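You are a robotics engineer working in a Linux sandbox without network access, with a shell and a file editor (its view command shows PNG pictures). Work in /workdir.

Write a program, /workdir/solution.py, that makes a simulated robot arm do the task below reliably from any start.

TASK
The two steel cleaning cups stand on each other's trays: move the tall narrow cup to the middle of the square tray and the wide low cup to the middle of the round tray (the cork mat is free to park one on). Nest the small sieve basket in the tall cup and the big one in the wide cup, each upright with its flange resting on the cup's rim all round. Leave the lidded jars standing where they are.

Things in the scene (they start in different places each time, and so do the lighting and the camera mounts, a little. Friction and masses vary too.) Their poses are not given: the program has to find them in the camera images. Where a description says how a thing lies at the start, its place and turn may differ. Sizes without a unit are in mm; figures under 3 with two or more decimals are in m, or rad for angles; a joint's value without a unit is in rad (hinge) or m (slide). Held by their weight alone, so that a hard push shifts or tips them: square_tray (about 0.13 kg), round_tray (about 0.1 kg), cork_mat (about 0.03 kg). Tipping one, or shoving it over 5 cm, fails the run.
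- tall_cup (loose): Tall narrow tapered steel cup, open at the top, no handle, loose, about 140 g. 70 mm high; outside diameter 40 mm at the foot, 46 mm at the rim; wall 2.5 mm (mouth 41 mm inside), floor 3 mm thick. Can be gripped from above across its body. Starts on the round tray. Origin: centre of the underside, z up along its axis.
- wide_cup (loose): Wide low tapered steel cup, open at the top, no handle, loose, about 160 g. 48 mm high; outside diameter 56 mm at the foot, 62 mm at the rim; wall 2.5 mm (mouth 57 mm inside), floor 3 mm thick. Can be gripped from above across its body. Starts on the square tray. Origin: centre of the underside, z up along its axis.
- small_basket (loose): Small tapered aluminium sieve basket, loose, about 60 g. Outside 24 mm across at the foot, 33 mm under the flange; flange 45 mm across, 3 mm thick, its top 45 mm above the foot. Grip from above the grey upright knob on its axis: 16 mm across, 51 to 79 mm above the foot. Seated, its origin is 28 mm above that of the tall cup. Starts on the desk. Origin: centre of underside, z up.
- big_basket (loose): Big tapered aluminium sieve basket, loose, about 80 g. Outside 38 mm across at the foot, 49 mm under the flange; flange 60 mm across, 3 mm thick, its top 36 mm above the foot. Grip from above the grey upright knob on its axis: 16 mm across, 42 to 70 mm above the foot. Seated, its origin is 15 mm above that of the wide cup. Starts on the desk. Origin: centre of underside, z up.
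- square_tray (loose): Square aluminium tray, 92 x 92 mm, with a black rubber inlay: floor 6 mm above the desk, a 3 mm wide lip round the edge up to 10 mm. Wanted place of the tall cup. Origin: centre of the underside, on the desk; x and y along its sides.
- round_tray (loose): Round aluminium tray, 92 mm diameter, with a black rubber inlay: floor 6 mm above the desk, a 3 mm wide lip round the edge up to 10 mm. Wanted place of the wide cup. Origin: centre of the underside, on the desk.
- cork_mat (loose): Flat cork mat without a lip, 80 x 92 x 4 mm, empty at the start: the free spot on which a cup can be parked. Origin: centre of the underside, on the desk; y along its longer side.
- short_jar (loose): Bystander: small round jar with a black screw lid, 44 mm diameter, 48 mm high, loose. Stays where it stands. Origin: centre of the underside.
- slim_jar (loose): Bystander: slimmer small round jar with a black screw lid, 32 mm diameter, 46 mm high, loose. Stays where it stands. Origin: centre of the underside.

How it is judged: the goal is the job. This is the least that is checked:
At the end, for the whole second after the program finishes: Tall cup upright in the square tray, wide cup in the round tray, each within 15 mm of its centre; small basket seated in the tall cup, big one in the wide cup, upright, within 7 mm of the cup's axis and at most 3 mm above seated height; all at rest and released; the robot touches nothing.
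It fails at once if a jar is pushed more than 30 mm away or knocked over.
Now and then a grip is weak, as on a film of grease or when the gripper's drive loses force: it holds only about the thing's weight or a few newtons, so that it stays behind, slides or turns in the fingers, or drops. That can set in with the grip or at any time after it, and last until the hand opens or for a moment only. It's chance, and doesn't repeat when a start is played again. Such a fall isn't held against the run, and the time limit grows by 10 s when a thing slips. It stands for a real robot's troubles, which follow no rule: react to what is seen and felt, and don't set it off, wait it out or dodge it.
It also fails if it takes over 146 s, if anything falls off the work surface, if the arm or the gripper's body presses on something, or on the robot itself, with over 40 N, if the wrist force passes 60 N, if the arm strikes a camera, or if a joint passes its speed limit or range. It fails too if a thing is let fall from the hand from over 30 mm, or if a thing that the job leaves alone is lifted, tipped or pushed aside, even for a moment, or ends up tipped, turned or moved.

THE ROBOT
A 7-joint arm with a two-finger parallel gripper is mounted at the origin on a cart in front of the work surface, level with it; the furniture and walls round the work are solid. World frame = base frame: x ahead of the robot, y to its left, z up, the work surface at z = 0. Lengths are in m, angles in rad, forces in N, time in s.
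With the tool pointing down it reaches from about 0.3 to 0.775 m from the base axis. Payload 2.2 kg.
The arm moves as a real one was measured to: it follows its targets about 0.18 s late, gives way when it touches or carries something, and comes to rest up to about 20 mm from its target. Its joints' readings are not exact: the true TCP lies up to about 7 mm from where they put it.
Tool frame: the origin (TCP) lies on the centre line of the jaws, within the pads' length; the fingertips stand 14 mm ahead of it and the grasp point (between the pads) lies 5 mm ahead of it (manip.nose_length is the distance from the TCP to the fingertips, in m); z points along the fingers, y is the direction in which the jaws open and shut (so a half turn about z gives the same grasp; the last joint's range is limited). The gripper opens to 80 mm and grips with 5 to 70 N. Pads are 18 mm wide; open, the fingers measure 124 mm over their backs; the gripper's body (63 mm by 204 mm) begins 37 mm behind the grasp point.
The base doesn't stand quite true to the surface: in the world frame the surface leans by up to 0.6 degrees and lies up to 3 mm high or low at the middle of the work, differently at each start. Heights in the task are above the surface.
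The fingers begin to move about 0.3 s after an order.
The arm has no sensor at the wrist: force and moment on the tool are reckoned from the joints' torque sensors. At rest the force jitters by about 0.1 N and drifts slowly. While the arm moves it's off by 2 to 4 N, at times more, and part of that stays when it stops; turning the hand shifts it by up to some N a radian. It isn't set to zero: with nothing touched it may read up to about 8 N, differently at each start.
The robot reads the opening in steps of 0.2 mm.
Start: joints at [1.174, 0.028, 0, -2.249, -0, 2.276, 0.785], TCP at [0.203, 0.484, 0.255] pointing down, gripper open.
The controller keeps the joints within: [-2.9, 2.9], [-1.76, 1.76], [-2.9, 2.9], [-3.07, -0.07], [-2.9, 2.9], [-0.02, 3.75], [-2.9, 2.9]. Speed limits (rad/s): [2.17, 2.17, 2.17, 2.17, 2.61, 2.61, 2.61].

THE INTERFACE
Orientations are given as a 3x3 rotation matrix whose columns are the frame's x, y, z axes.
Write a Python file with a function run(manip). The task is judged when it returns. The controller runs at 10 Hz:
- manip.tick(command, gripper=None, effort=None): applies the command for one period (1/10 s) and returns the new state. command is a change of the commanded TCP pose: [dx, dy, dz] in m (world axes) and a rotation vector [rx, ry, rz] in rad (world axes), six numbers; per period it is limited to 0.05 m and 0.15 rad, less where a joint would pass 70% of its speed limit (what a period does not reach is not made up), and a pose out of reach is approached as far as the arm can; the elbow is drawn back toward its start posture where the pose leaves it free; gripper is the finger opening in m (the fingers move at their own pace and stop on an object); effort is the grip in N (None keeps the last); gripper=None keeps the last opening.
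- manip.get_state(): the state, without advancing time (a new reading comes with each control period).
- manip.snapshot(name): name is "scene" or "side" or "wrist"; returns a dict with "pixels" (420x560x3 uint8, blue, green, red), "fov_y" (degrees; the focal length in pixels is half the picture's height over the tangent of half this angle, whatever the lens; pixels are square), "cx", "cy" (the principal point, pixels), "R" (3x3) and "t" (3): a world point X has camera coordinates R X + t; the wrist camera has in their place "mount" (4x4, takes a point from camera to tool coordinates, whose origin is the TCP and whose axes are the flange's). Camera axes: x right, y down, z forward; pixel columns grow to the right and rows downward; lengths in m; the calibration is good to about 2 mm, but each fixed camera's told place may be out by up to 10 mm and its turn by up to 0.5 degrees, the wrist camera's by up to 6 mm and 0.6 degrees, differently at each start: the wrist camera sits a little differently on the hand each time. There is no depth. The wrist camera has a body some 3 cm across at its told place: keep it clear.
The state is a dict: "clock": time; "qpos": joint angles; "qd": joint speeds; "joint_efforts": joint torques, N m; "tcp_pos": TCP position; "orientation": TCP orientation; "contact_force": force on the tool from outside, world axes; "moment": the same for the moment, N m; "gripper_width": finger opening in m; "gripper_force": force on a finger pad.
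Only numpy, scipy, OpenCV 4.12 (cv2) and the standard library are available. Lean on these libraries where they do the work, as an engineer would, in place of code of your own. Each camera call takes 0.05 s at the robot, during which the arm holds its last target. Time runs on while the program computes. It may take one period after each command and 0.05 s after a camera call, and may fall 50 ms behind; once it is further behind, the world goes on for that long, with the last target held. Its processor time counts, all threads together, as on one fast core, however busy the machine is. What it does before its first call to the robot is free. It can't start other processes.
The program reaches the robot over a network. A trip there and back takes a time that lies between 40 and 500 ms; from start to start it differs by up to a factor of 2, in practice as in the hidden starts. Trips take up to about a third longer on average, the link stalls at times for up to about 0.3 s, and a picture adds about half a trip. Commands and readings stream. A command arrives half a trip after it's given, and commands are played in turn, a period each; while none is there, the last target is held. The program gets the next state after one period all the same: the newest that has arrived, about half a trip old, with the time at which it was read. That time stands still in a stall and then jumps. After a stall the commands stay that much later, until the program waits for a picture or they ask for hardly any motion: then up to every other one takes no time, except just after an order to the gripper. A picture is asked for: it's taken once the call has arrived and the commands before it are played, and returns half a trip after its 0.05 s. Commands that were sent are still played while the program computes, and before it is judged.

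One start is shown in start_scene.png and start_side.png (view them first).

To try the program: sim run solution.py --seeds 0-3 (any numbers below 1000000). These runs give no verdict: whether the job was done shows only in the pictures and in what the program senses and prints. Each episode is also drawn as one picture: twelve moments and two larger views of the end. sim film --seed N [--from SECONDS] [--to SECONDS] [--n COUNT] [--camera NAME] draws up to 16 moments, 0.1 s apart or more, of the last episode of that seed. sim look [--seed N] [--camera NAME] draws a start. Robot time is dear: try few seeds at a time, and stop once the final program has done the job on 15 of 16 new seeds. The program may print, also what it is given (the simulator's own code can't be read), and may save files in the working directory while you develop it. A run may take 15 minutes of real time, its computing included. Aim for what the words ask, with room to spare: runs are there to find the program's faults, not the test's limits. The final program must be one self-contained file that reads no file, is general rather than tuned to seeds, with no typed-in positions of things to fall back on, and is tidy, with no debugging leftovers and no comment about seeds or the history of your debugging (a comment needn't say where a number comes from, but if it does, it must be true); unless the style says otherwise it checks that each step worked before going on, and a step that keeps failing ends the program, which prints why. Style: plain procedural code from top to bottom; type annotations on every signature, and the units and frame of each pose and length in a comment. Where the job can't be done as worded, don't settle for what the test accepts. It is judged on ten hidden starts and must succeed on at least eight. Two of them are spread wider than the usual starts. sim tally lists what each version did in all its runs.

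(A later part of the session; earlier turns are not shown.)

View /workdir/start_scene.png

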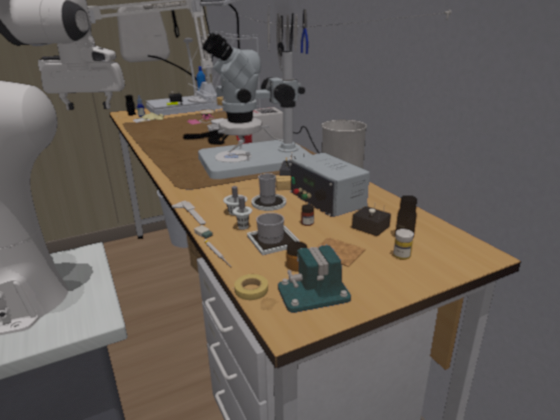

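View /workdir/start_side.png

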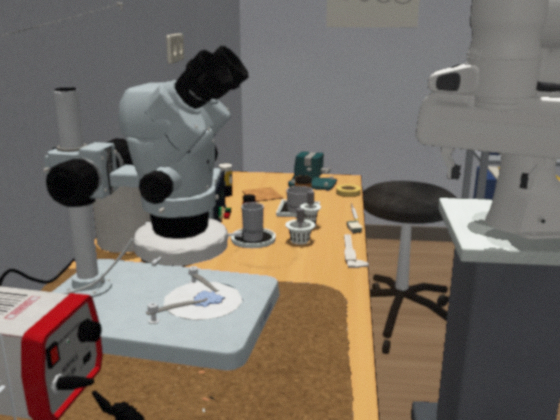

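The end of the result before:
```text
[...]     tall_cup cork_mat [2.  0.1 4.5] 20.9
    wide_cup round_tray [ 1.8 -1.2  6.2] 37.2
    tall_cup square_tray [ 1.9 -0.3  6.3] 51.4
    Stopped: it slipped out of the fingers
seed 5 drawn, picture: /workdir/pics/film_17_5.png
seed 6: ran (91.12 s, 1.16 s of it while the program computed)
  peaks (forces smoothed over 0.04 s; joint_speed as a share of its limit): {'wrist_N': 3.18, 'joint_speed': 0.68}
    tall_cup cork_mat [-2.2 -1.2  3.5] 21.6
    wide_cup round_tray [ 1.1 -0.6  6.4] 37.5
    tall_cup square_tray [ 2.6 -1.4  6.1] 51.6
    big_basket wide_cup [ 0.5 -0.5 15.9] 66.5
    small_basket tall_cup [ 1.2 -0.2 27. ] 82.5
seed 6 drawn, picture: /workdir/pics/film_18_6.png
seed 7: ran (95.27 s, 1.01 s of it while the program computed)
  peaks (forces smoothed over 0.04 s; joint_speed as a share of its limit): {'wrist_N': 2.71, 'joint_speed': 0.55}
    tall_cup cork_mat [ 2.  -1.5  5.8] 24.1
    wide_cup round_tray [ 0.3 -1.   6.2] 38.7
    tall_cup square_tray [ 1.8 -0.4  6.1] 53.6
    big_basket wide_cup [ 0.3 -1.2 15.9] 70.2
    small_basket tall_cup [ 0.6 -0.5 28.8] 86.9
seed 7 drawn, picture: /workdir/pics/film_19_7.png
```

```bash
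cd /workdir; python3 dev/show.py 4 55.5 66 | cut -c1-170; cp m.png m4.png; python3 dev/show.py 5 54.5 66| cut -c1-170; cp m.png m5.png; python3 - <<'E'
import pickle,cv2,numpy as np
cv2.imwrite('m.png',np.vstack([cv2.imread('m4.png'),cv2.imread('m5.png')]))
o=[]
for s in (2,3,6,7):
    L=pickle.load(open(f'data/s{s}.pkl','rb'))
    for sh in L['shots'][-2:]: o.append(cv2.resize(np.clip(sh[0]['pixels'][125:305,185:365]*1.6-20,0,255).astype(np.uint8),None,fx=2.8,fy=2.8,interpolation=cv2.INTER_CUBIC))
cv2.imwrite('m2.png',np.vstack([np.hstack(o[0::2]),np.hstack(o[1::2])]))
E
```

View /workdir/m.png

View /workdir/m2.png

```text
55.56 [543.6 112.9  63.5] err [-1.  -1.2 -0.8] [-0.1  0.2 -0. ] trim [0.3 0.1 0. ] F [-4.   2.8 -1.7] w 43.9 f 0.0
55.66 [543.6 112.9  63.5] err [-0.5 -1.1 -0.8] [-0.2  0.2 -0. ] trim [0.4 0.3 0. ] F [-4.1  2.5 -1.7] w 43.9 f 0.0
[('move_jaws', [0.0])]
55.76 [543.6 112.9  63.5] err [ 0.  -0.9 -0.4] [-0.2  0.1 -0. ] trim [0.5 0.5 0. ] F [-3.7  2.8 -1.6] w 43.9 f 0.0
55.85 [543.6 112.9  63.5] err [ 0.4 -0.7 -0.2] [-0.2  0.   0. ] trim [0.5 0.7 0. ] F [-3.9  2.8 -1.1] w 43.9 f 0.0
55.96 [543.6 112.9  63.5] err [ 0.5 -0.5 -0.1] [-0.2  0.   0.1] trim [0.4 0.8 0. ] F [-3.9  2.5 -1. ] w 43.9 f 0.0
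56.06 [543.6 112.9  63.5] err [ 0.5 -0.3 -0.1] [-0.2  0.   0.1] trim [0.4 0.8 0. ] F [-3.8  2.5 -1.2] w 43.9 f 0.0
56.16 [543.6 112.9  63.5] err [ 0.5 -0.3 -0.1] [-0.3  0.   0.1] trim [0.3 0.9 0. ] F [-3.8  2.5 -1.2] w 37.1 f 0.0
56.26 [543.6 112.9  63.5] err [ 0.5 -0.2 -0.1] [-0.3  0.   0.1] trim [0.2 0.9 0. ] F [-3.6  2.5 -1.3] w 27.5 f 0.0
56.30 [543.6 112.9  63.5] err [ 0.5 -0.2 -0.1] [-0.3  0.   0.1] trim [0.1 0.9 0. ] F [-3.8  2.6 -1.3] w 23.3 f 0.0
56.30 [543.6 112.9  63.5] err [ 0.5 -0.2 -0.1] [-0.3  0.   0.1] trim [0.1 0.9 0. ] F [-3.8  2.6 -1.3] w 23.3 f 0.0
56.55 [543.6 112.9  63.5] err [ 0.4 -0.1 -0.1] [-0.4 -0.   0.2] trim [-0.   0.9  0. ] F [-3.4  2.4 -1.6] w 15.4 f 16.8
56.66 [543.6 112.9  63.5] err [ 0.4 -0.  -0.1] [-0.4 -0.   0.2] trim [-0.1  0.9  0. ] F [-3.5  2.4 -1.9] w 15.8 f 5.1
[('place', ['big_basket', 'wide_cup'])]
56.76 [543.6 112.9  64.5] err [ 0.4 -0.  -1.1] [-0.4 -0.   0.2] trim [-0.1  0.9  0. ] F [-3.4  2.3 -2.2] w 15.8 f 5.0
56.86 [543.6 112.9  67.1] err [ 0.4 -0.1 -3.7] [-0.4 -0.   0.2] trim [-0.2  0.9  0. ] F [-3.5  2.2 -2. ] w 15.8 f 5.0
56.96 [543.6 112.9  70.6] err [ 0.4 -0.1 -7.2] [-0.4 -0.   0.2] trim [-0.3  0.9  0. ] F [-3.4  2.3 -2.1] w 15.8 f 5.0
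57.05 [543.6 112.9  74.5] err [  0.4  -0.  -11. ] [-0.4 -0.   0.2] trim [-0.4  0.9  0. ] F [-3.4  2.1 -2.1] w 15.8 f 5.0
57.16 [543.6 112.9  78. ] err [  0.4  -0.1 -13.7] [-0.4 -0.1  0.2] trim [-0.4  0.9  0. ] F [-3.7  2.3 -1.7] w 15.8 f 5.0
57.25 [543.6 112.9  80.5] err [  0.7  -0.  -14.4] [-0.4 -0.2  0.2] trim [-0.4  0.9  0. ] F [-3.5  1.8 -2.1] w 15.8 f 5.0
57.35 [543.6 112.9  81.5] err [  0.9  -0.  -12.2] [-0.4 -0.3  0.2] trim [-0.5  0.9  0. ] F [-3.6  1.6 -2.5] w 15.8 f 5.0
[('look', [])]
57.46 [543.6 112.9  81.5] err [ 1.1 -0.1 -7.9] [-0.4 -0.3  0.2] trim [-0.7  0.9  0. ] F [-3.2  2.6 -3.4] w 15.8 f 5.0
57.56 [543.6 112.9  81.5] err [ 1.1 -0.1 -4. ] [-0.4 -0.4  0.1] trim [-0.8  0.9  0. ] F [-3.3  2.6 -2.8] w 15.6 f 5.0
57.66 [543.6 112.9  81.5] err [ 1.1 -0.2 -1.2] [-0.3 -0.4 -0. ] trim [-1.   0.9  0. ] F [-3.2  2.8 -2.1] w 15.6 f 5.0
57.76 [543.6 112.9  81.5] err [ 0.9 -0.2  0. ] [-0.3 -0.5 -0. ] trim [-1.2  0.9  0. ] F [-2.7  3.  -1.7] w 15.4 f 5.0
57.86 [543.6 112.9  81.5] err [ 0.4 -0.3  0.1] [-0.3 -0.4 -0.1] trim [-1.3  0.9  0. ] F [-2.3  3.  -0.9] w 15.4 f 5.0
[('travel', ['big_basket'])]
58.29 [543.6 112.9  85.2] err [-0.  -0.3 -3.5] [-0.3 -0.4 -0.1] trim [-1.3  1.   0. ] F [-2.9  2.4 -0.8] w 15.4 f 5.0
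58.38 [543.6 112.9  94.3] err [ -0.1  -0.3 -12.6] [-0.3 -0.4 -0.1] trim [-1.3  1.   0. ] F [-3.   2.4 -1.2] w 15.4 f 5.0
58.49 [543.6 112.9 106.1] err [ -0.1  -0.4 -23.8] [-0.3 -0.4 -0.2] trim [-1.3  1.   0. ] F [-2.9  2.2 -1.6] w 15.4 f 5.0
58.59 [543.6 112.9 117.9] err [ -0.2  -0.4 -32.5] [-0.3 -0.3 -0.1] trim [-1.3  1.   0. ] F [-3.3  2.8 -2.2] w 14.9 f 5.0
58.69 [543.6 112.9 127. ] err [  0.2  -0.5 -34.1] [-0.3 -0.2 -0.1] trim [-1.3  1.   0. ] F [-3.5  4.  -1.5] w 2.6 f 0.0
58.98 [543.6 112.9 127. ] err [ 1.9 -0.7 -0. ] [-0.3 -0.4 -0.1] trim [-1.3  1.   0. ] F [-4.6  3.1  0.4] w 0.5 f 0.0
59.08 [543.6 112.9 127. ] err [ 1.3 -0.8  4.4] [-0.3 -0.5 -0.1] trim [-1.3  1.   0. ] F [-4.3  2.6 -0.4] w 0.5 f 0.0
59.18 [543.6 112.9 127. ] err [ 0.1 -1.1  4.2] [-0.3 -0.4 -0.1] trim [-1.3  1.   0. ] F [-4.4  3.3 -0.6] w 0.5 f 0.0
59.28 [543.6 112.9 127. ] err [-1.5 -1.3  2.9] [-0.3 -0.2 -0.1] trim [-1.3  1.2  0. ] F [-3.7  3.3 -0.2] w 0.5 f 0.0
59.38 [543.6 112.9 127. ] err [-2.2 -1.5  2.3] [-0.3 -0.1 -0.1] trim [-1.1  1.4  0. ] F [-3.4  2.7  0.2] w 0.5 f 0.0
59.48 [543.6 112.9 127. ] err [-2.3 -1.5  2.2] [-0.3 -0.1 -0.1] trim [-0.7  1.7  0. ] F [-3.2  3.   0.1] w 0.5 f 0.0
59.58 [543.6 112.9 127. ] err [-2.3 -1.5  2.2] [-0.3 -0.1 -0.1] trim [-0.4  1.9  0. ] F [-3.3  2.8 -0.1] w 0.5 f 0.0
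59.68 [543.6 112.9 127. ] err [-2.3 -1.3  2.2] [-0.3 -0.1 -0.1] trim [0.  2.1 0. ] F [-3.3  2.8  0.2] w 0.5 f 0.0
59.78 [543.6 112.9 127. ] err [-1.6 -0.8  1.6] [-0.3 -0.1 -0. ] trim [0.4 2.3 0. ] F [-3.4  2.6 -0.1] w 0.5 f 0.0
59.88 [543.6 112.9 127. ] err [-0.8 -0.1  0.7] [-0.3 -0.1 -0. ] trim [0.6 2.5 0. ] F [-3.8  2.2 -0.3] w 0.5 f 0.0
60.17 [543.6 112.9 131. ] err [ 0.7  1.1 -4.4] [-0.3 -0.1  0.1] trim [0.6 2.3 0. ] F [-3.9  2.8 -0.4] w 0.5 f 0.0
60.27 [543.6 112.9 141.4] err [  0.8   1.1 -14.8] [-0.3 -0.1  0.1] trim [0.5 2.2 0. ] F [-3.9  2.8 -0. ] w 0.5 f 0.0
60.38 [543.6 112.9 155.7] err [  0.9   1.2 -28.6] [-0.2 -0.1  0. ] trim [0.5 2.2 0. ] F [-4.2  2.6 -0.5] w 0.5 f 0.0
60.48 [543.6 112.9 171.3] err [  0.7   1.1 -40.2] [-0.3 -0.1  0. ] trim [0.5 2.2 0. ] F [-4.6  3.  -0.9] w 0.5 f 0.0
60.58 [543.6 112.9 185.5] err [  0.4   0.9 -45.2] [-0.3 -0.  -0. ] trim [0.5 2.2 0. ] F [-4.4  2.2 -0.8] w 7.3 f 0.0
60.67 [543.6 112.9 196. ] err [  0.3   0.7 -42.5] [-0.3  0.  -0.1] trim [0.5 2.2 0. ] F [-2.9  2.9 -1. ] w 16.1 f 0.0
60.77 [543.6 112.9 200. ] err [  0.6   0.6 -28.3] [-0.4 -0.  -0.1] trim [0.5 2.2 0. ] F [-3.1  2.1 -1.5] w 26.9 f 0.0
60.88 [539.9 112.9 201.5] err [  5.    0.6 -13.9] [-0.3  1.3 -0.7] trim [0.5 2.1 0. ] F [-3.6  2.4 -1.1] w 36.9 f 0.0
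60.98 [530.6 112.9 205.2] err [14.8  0.6 -6.4] [ 0.   4.6 -2.2] trim [0.4 2.  0. ] F [-4.3  1.2 -1. ] w 46.9 f 0.0
61.08 [518.6 112.9 210. ] err [27.2  1.2 -5.9] [ 0.5  8.3 -4. ] trim [0.4 1.9 0. ] F [-3.4  2.6 -1.8] w 56.9 f 0.0
61.16 [506.6 112.9 214.8] err [38.1  1.8 -9.4] [ 0.9 11.1 -5.2] trim [0.4 1.8 0. ] F [-3.   2.6 -2.8] w 65.3 f 0.0
61.27 [497.3 112.9 218.5] err [ 41.7   2.4 -12.4] [ 0.8 10.5 -4.8] trim [0.4 1.7 0. ] F [-2.3  3.7 -2. ] w 76.6 f 0.0
61.38 [493.6 112.9 220. ] err [ 36.    2.6 -11.4] [ 0.4  7.7 -2.9] trim [0.4 1.6 0. ] F [-4.4  2.8 -2.5] w 79.6 f 0.0
[('look', [])]
61.48 [493.6 112.9 220. ] err [24.   2.1 -7.2] [-0.1  3.8 -0.7] trim [0.3 1.5 0. ] F [-3.9  0.5 -1.2] w 80.0 f 0.0
61.58 [493.6 112.9 220. ] err [11.6  2.1 -3.1] [-0.4  1.3 -0.1] trim [0.3 1.4 0. ] F [-4.2  0.4 -1.7] w 80.0 f 0.0
61.67 [493.6 112.9 220. ] err [ 3.   1.7 -0.3] [-0.4  0.3 -0.1] trim [0.3 1.4 0. ] F [-4.1  2.  -0.8] w 80.0 f 0.0
61.77 [493.6 112.9 220. ] err [-0.7  1.1  1.6] [-0.3  0.  -0. ] trim [0.3 1.3 0. ] F [-3.9  2.  -1.8] w 80.0 f 0.0
61.87 [493.6 112.9 220. ] err [-1.3  0.9  2.4] [-0.3 -0.1 -0. ] trim [0.4 1.1 0. ] F [-3.4  1.4 -2. ] w 80.0 f 0.0
61.98 [493.6 112.9 220. ] err [-1.3  1.   2.5] [-0.3 -0.1 -0. ] trim [0.6 1.  0. ] F [-3.2  1.8 -2.2] w 80.0 f 0.0
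17 58.1 big_basket [542.3 112.2   3.5] lean [-0.   0.4] sup 0.86 n 132 tool [-2.   0.3 78.1] yaw -0.14
54.59 [449.8  33.4  59.6] err [-1.9  1.6  8. ] [-0.1  0.1  0.1] trim [-0.6  1.4  0. ] F [ 1.7 -3.4  1.9] w 43.9 f 0.0
54.69 [449.8  33.4  59.6] err [-2.1  1.7  5.3] [-0.1  0.1  0.1] trim [-0.3  1.1  0. ] F [ 1.1 -3.4  0.3] w 43.9 f 0.0
54.80 [449.8  33.4  59.6] err [-2.3  1.8  2.6] [-0.1  0.1  0.1] trim [0.  0.8 0. ] F [ 2.3 -2.9  0.1] w 43.9 f 0.0
54.84 [449.8  33.4  59.6] err [-2.3  1.8  1.8] [-0.1  0.1  0.1] trim [0.4 0.6 0. ] F [ 2.3 -2.7 -0.1] w 43.9 f 0.0
54.99 [449.8  33.4  59.6] err [-1.8  1.6  0.9] [-0.1  0.2  0.1] trim [0.8 0.3 0. ] F [ 1.9 -2.7 -0.3] w 43.9 f 0.0
55.09 [449.8  33.4  59.6] err [-1.2  1.3  1. ] [-0.1  0.1  0.1] trim [1.1 0.  0. ] F [ 2.  -3.4 -0.6] w 43.9 f 0.0
55.19 [449.8  33.4  59.6] err [-0.8  1.   1.2] [-0.1  0.1  0. ] trim [ 1.3 -0.2  0. ] F [ 2.2 -4.  -0.2] w 43.9 f 0.0
55.29 [449.8  33.4  59.6] err [-0.4  0.8  1.3] [-0.1  0.1 -0. ] trim [ 1.4 -0.4  0. ] F [ 2.5 -3.7 -0.8] w 43.9 f 0.0
[('move_jaws', [0.0])]
55.38 [449.8  33.4  59.6] err [-0.2  0.5  1.3] [-0.1  0.1 -0. ] trim [ 1.5 -0.5  0. ] F [ 2.2 -3.5 -0.6] w 43.9 f 0.0
55.48 [449.8  33.4  59.6] err [0.2 0.3 1.3] [-0.1  0.  -0.1] trim [ 1.5 -0.6  0. ] F [ 2.1 -3.5 -0.6] w 43.9 f 0.0
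55.58 [449.8  33.4  59.6] err [0.5 0.  1.2] [-0.1  0.  -0.1] trim [ 1.5 -0.6  0. ] F [ 1.9 -3.7 -0.5] w 43.9 f 0.0
55.69 [449.8  33.4  59.6] err [ 0.8 -0.2  1.2] [-0.1  0.  -0.1] trim [ 1.4 -0.6  0. ] F [ 2.2 -3.5 -0.5] w 43.9 f 0.0
55.79 [449.8  33.4  59.6] err [ 1.  -0.3  1.1] [-0.1  0.  -0.2] trim [ 1.3 -0.6  0. ] F [ 1.9 -3.7 -0.7] w 43.9 f 0.0
55.89 [449.8  33.4  59.6] err [ 1.1 -0.4  1.1] [-0.   0.  -0.2] trim [ 1.1 -0.5  0. ] F [ 1.7 -3.4 -0.5] w 43.9 f 0.0
55.99 [449.8  33.4  59.6] err [ 1.1 -0.5  1.1] [-0.   0.  -0.2] trim [ 0.9 -0.5  0. ] F [ 1.9 -3.4 -0.6] w 40.6 f 0.0
56.09 [449.8  33.4  59.6] err [ 1.1 -0.5  1.1] [-0.   0.  -0.2] trim [ 0.8 -0.4  0. ] F [ 1.9 -3.4 -0.6] w 31.5 f 0.0
56.19 [449.8  33.4  59.6] err [ 1.1 -0.5  1.1] [-0.   0.  -0.2] trim [ 0.6 -0.3  0. ] F [ 1.8 -3.7 -0.7] w 21.7 f 0.0
56.29 [449.8  33.4  59.6] err [ 1.1 -0.5  1.1] [-0.   0.  -0.2] trim [ 0.4 -0.2  0. ] F [ 1.6 -3.6 -0.6] w 15.2 f 30.0
56.39 [449.8  33.4  59.6] err [ 1.1 -0.5  1.1] [-0.   0.  -0.2] trim [ 0.2 -0.1  0. ] F [ 1.8 -3.6 -0.4] w 15.2 f 30.0
[('place', ['big_basket', 'wide_cup'])]
56.49 [449.8  33.4  60.6] err [ 1.1 -0.5  0.1] [-0.   0.  -0.2] trim [ 0.1 -0.1  0. ] F [ 1.8 -3.5 -0.4] w 15.9 f 3.1
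56.58 [449.8  33.4  63.2] err [ 1.1 -0.5 -2.5] [-0.   0.  -0.2] trim [-0.1  0.   0. ] F [ 1.9 -3.6 -0.3] w 15.9 f 2.6
56.69 [449.8  33.4  66.7] err [ 1.1 -0.5 -6. ] [-0.   0.  -0.2] trim [-0.3  0.1  0. ] F [ 2.  -3.6 -0.2] w 15.9 f 2.6
56.79 [449.8  33.4  70.5] err [ 1.  -0.5 -9.8] [-0.   0.  -0.2] trim [-0.4  0.1  0. ] F [ 2.1 -3.6 -0.6] w 15.9 f 2.6
56.89 [449.8  33.4  74. ] err [  0.8  -0.5 -13.2] [-0.   0.  -0.2] trim [-0.6  0.2  0. ] F [ 2.1 -3.7 -0.7] w 15.9 f 2.6
56.99 [449.8  33.4  76.6] err [  0.7  -0.5 -15.2] [-0.  -0.  -0.2] trim [-0.6  0.2  0. ] F [ 2.3 -3.7 -0.7] w 15.9 f 2.6
57.09 [449.8  33.4  77.6] err [  0.8  -0.5 -14.7] [ 0.  -0.2 -0.2] trim [-0.7  0.3  0. ] F [ 1.7 -3.1 -0.5] w 15.9 f 2.6
[('look', [])]
57.18 [449.8  33.4  77.6] err [  0.9  -0.4 -12.3] [ 0.  -0.2 -0.2] trim [-0.8  0.4  0. ] F [ 1.8 -3.1 -1.8] w 15.9 f 2.6
57.28 [449.8  33.4  77.6] err [ 1.  -0.3 -8.6] [ 0.  -0.2 -0.2] trim [-1.   0.4  0. ] F [ 2.  -3.3 -1.6] w 15.8 f 2.6
57.39 [449.8  33.4  77.6] err [ 1.1 -0.2 -4.3] [ 0.1 -0.2 -0.2] trim [-1.1  0.5  0. ] F [ 2.2 -4.2 -1.1] w 15.8 f 2.6
57.49 [449.8  33.4  77.6] err [ 1.  -0.2 -0.9] [ 0.1 -0.3 -0.2] trim [-1.3  0.5  0. ] F [ 2.5 -3.8 -0.2] w 15.8 f 2.6
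57.59 [449.8  33.4  77.6] err [ 0.8 -0.2  1.3] [ 0.1 -0.3 -0.2] trim [-1.5  0.5  0. ] F [ 2.2 -3.3 -0. ] w 15.6 f 2.6
57.69 [449.8  33.4  77.6] err [ 0.4 -0.2  1.9] [ 0.1 -0.4 -0.2] trim [-1.6  0.5  0. ] F [ 2.6 -3.2 -0. ] w 15.6 f 2.6
57.79 [449.8  33.4  77.6] err [ 0.1 -0.2  1.8] [ 0.1 -0.4 -0.2] trim [-1.7  0.5  0. ] F [ 3.  -3.2 -0. ] w 15.6 f 2.6
[('travel', ['big_basket'])]
58.38 [449.8  33.4  81.2] err [-0.7 -0.3 -1.9] [ 0.1 -0.3 -0.2] trim [-1.6  0.5  0. ] F [ 2.9 -3.2 -0.4] w 15.6 f 2.6
58.48 [449.8  33.4  90.1] err [ -0.7  -0.3 -10.9] [ 0.1 -0.3 -0.2] trim [-1.5  0.6  0. ] F [ 2.9 -3.  -0.5] w 15.6 f 2.6
58.58 [449.8  33.4 101.7] err [ -0.7  -0.3 -22. ] [ 0.1 -0.3 -0.2] trim [-1.5  0.6  0. ] F [ 2.8 -3.  -1. ] w 15.6 f 2.6
58.68 [449.8  33.4 113.3] err [ -0.8  -0.2 -31.1] [ 0.1 -0.2 -0.2] trim [-1.5  0.6  0. ] F [ 2.5 -4.4 -1.4] w 15.0 f 2.6
58.77 [449.8  33.4 122.2] err [ -0.6  -0.1 -34. ] [ 0.1 -0.  -0.2] trim [-1.5  0.6  0. ] F [ 0.8 -4.4 -1.2] w 3.0 f 0.0
59.08 [449.8  33.4 122.2] err [1.6 0.7 0.5] [ 0.3 -0.2 -0.1] trim [-1.5  0.6  0. ] F [ 1.9 -3.8 -0.1] w 0.5 f 0.0
59.13 [449.8  33.4 122.2] err [1.4 0.7 3.5] [ 0.3 -0.4 -0.1] trim [-1.5  0.6  0. ] F [ 1.9 -3.9  0.4] w 0.5 f 0.0
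59.28 [449.8  33.4 122.2] err [-0.4  0.6  5.1] [ 0.3 -0.4 -0.1] trim [-1.5  0.6  0. ] F [ 2.9 -3.1 -0.4] w 0.5 f 0.0
59.38 [449.8  33.4 122.2] err [-2.   0.5  4.1] [ 0.2 -0.2 -0.1] trim [-1.4  0.5  0. ] F [ 2.3 -3.7 -0.9] w 0.5 f 0.0
59.48 [449.8  33.4 122.2] err [-2.8  0.4  3.6] [ 0.2 -0.1 -0.1] trim [-1.1  0.4  0. ] F [ 1.9 -4.  -0.5] w 0.5 f 0.0
59.58 [449.8  33.4 122.2] err [-2.9  0.4  3.5] [ 0.2 -0.1 -0.1] trim [-0.6  0.3  0. ] F [ 2.3 -3.7 -0.3] w 0.5 f 0.0
59.68 [449.8  33.4 122.2] err [-2.9  0.4  3.5] [ 0.2 -0.1 -0.1] trim [-0.2  0.2  0. ] F [ 2.  -3.8 -0.2] w 0.5 f 0.0
59.78 [449.8  33.4 122.2] err [-2.9  0.4  3.4] [ 0.2 -0.1 -0.1] trim [0.3 0.2 0. ] F [ 1.7 -3.6 -0.2] w 0.5 f 0.0
59.88 [449.8  33.4 122.2] err [-2.4  0.5  2.8] [ 0.2 -0.  -0.1] trim [0.7 0.1 0. ] F [ 1.8 -3.1 -0. ] w 0.5 f 0.0
59.98 [449.8  33.4 122.2] err [-1.6  0.5  1.9] [ 0.2  0.  -0.1] trim [1.1 0.  0. ] F [ 2.  -2.4  0.5] w 0.5 f 0.0
60.29 [449.8  33.4 125.5] err [ 0.3  0.6 -2.5] [ 0.2  0.1 -0.1] trim [ 1.1 -0.1  0. ] F [ 1.8 -3.1  0.7] w 0.5 f 0.0
60.39 [449.8  33.4 134.3] err [  0.4   0.6 -11.3] [ 0.2  0.  -0.1] trim [ 1.1 -0.2  0. ] F [ 1.3 -3.   0.6] w 0.5 f 0.0
60.49 [449.8  33.4 146.8] err [  0.6   0.7 -23.4] [ 0.2  0.  -0.1] trim [ 1.1 -0.2  0. ] F [ 1.2 -2.8  0.1] w 0.5 f 0.0
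60.59 [449.8  33.4 161.1] err [  0.5   0.7 -35.3] [ 0.2  0.1 -0. ] trim [ 1.1 -0.2  0. ] F [ 0.9 -3.2 -1.1] w 0.5 f 0.0
60.69 [449.8  33.4 175.4] err [  0.2   0.8 -42.8] [ 0.2  0.1 -0. ] trim [ 1.1 -0.2  0. ] F [ 2.5 -3.7 -3.5] w 6.6 f 0.0
60.79 [449.8  33.4 187.8] err [ -0.2   0.9 -43.7] [ 0.3  0.2 -0. ] trim [ 1.1 -0.2  0. ] F [ 2.4 -4.1 -1.4] w 16.1 f 0.0
60.89 [449.8  33.4 196.7] err [ -0.8   1.1 -37.8] [0.4 0.1 0. ] trim [ 1.1 -0.2  0. ] F [ 2.2 -3.8 -0.4] w 26.1 f 0.0
60.99 [449.8  33.4 200. ] err [ -1.3   1.3 -25.4] [ 0.4 -0.   0. ] trim [ 1.1 -0.2  0. ] F [ 1.8 -3.9 -0.5] w 36.0 f 0.0
61.09 [447.7  33.4 200.9] err [  1.5   1.5 -12.1] [0.3 0.7 0.9] trim [ 1.  -0.2  0. ] F [ 1.3 -4.  -0. ] w 46.0 f 0.0
61.19 [442.   33.4 203.1] err [ 8.4  1.7 -4.4] [-0.   2.7  3.2] trim [ 1.  -0.1  0. ] F [ 2.9 -3.5  1.4] w 56.2 f 0.0
61.29 [434.   33.4 206.3] err [17.3  1.6 -2.9] [-0.5  5.2  6.1] trim [ 0.9 -0.1  0. ] F [ 3.2 -4.1  0.3] w 66.2 f 0.0
61.38 [424.8  33.4 210. ] err [25.9  1.4 -5.3] [-1.   7.8  8.7] trim [ 0.9 -0.1  0. ] F [ 2.8 -3.4 -0. ] w 75.2 f 0.0
61.49 [415.6  33.4 213.7] err [32.3  0.9 -8.8] [-1.4  9.2 10. ] trim [ 0.8 -0.1  0. ] F [ 3.  -4.2 -1.3] w 79.4 f 0.0
61.59 [407.6  33.4 216.9] err [ 34.9   0.5 -10.9] [-1.5  9.5 10.2] trim [ 0.8 -0.1  0. ] F [ 2.4 -4.4 -0.2] w 80.0 f 0.0
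61.69 [402.   33.4 219.1] err [ 32.7   0.8 -10.3] [-1.3  8.4  9.1] trim [ 0.8 -0.1  0. ] F [ 2.4 -3.8 -0.3] w 80.0 f 0.0
61.79 [399.8  33.4 220. ] err [25.3  1.6 -7.1] [-0.7  6.   6.5] trim [ 0.7 -0.1  0. ] F [ 0.9 -4.7 -0.3] w 80.0 f 0.0
[('look', [])]
61.88 [399.8  33.4 220. ] err [17.   2.1 -3.7] [-0.2  3.7  4. ] trim [ 0.7 -0.1  0. ] F [ 2.2 -4.9  0.2] w 80.0 f 0.0
61.99 [399.8  33.4 220. ] err [6.9 2.1 0. ] [0.3 1.4 1.6] trim [ 0.7 -0.1  0. ] F [ 1.8 -4.9 -0.1] w 80.0 f 0.0
62.09 [399.8  33.4 220. ] err [1.  1.3 1.9] [0.4 0.4 0.6] trim [ 0.6 -0.1  0. ] F [ 0.2 -4.7 -1.8] w 80.0 f 0.0
62.19 [399.8  33.4 220. ] err [-1.6  0.4  3. ] [0.4 0.1 0.2] trim [ 0.6 -0.1  0. ] F [ 1.2 -3.7 -2. ] w 80.0 f 0.0
62.29 [399.8  33.4 220. ] err [-2.  -0.1  3.4] [ 0.4 -0.   0.1] trim [ 0.8 -0.2  0. ] F [ 1.5 -3.  -1.7] w 80.0 f 0.0
62.39 [399.8  33.4 220. ] err [-1.9 -0.3  3.5] [ 0.4 -0.1 -0. ] trim [ 1.2 -0.2  0. ] F [ 1.3 -3.  -1.4] w 80.0 f 0.0
17 58.2 big_basket [449.3  33.1  -0.3] lean [-0.2 -0.1] sup 0.89 n 136 tool [-0.5  0.1 79.6] yaw 0.35
```

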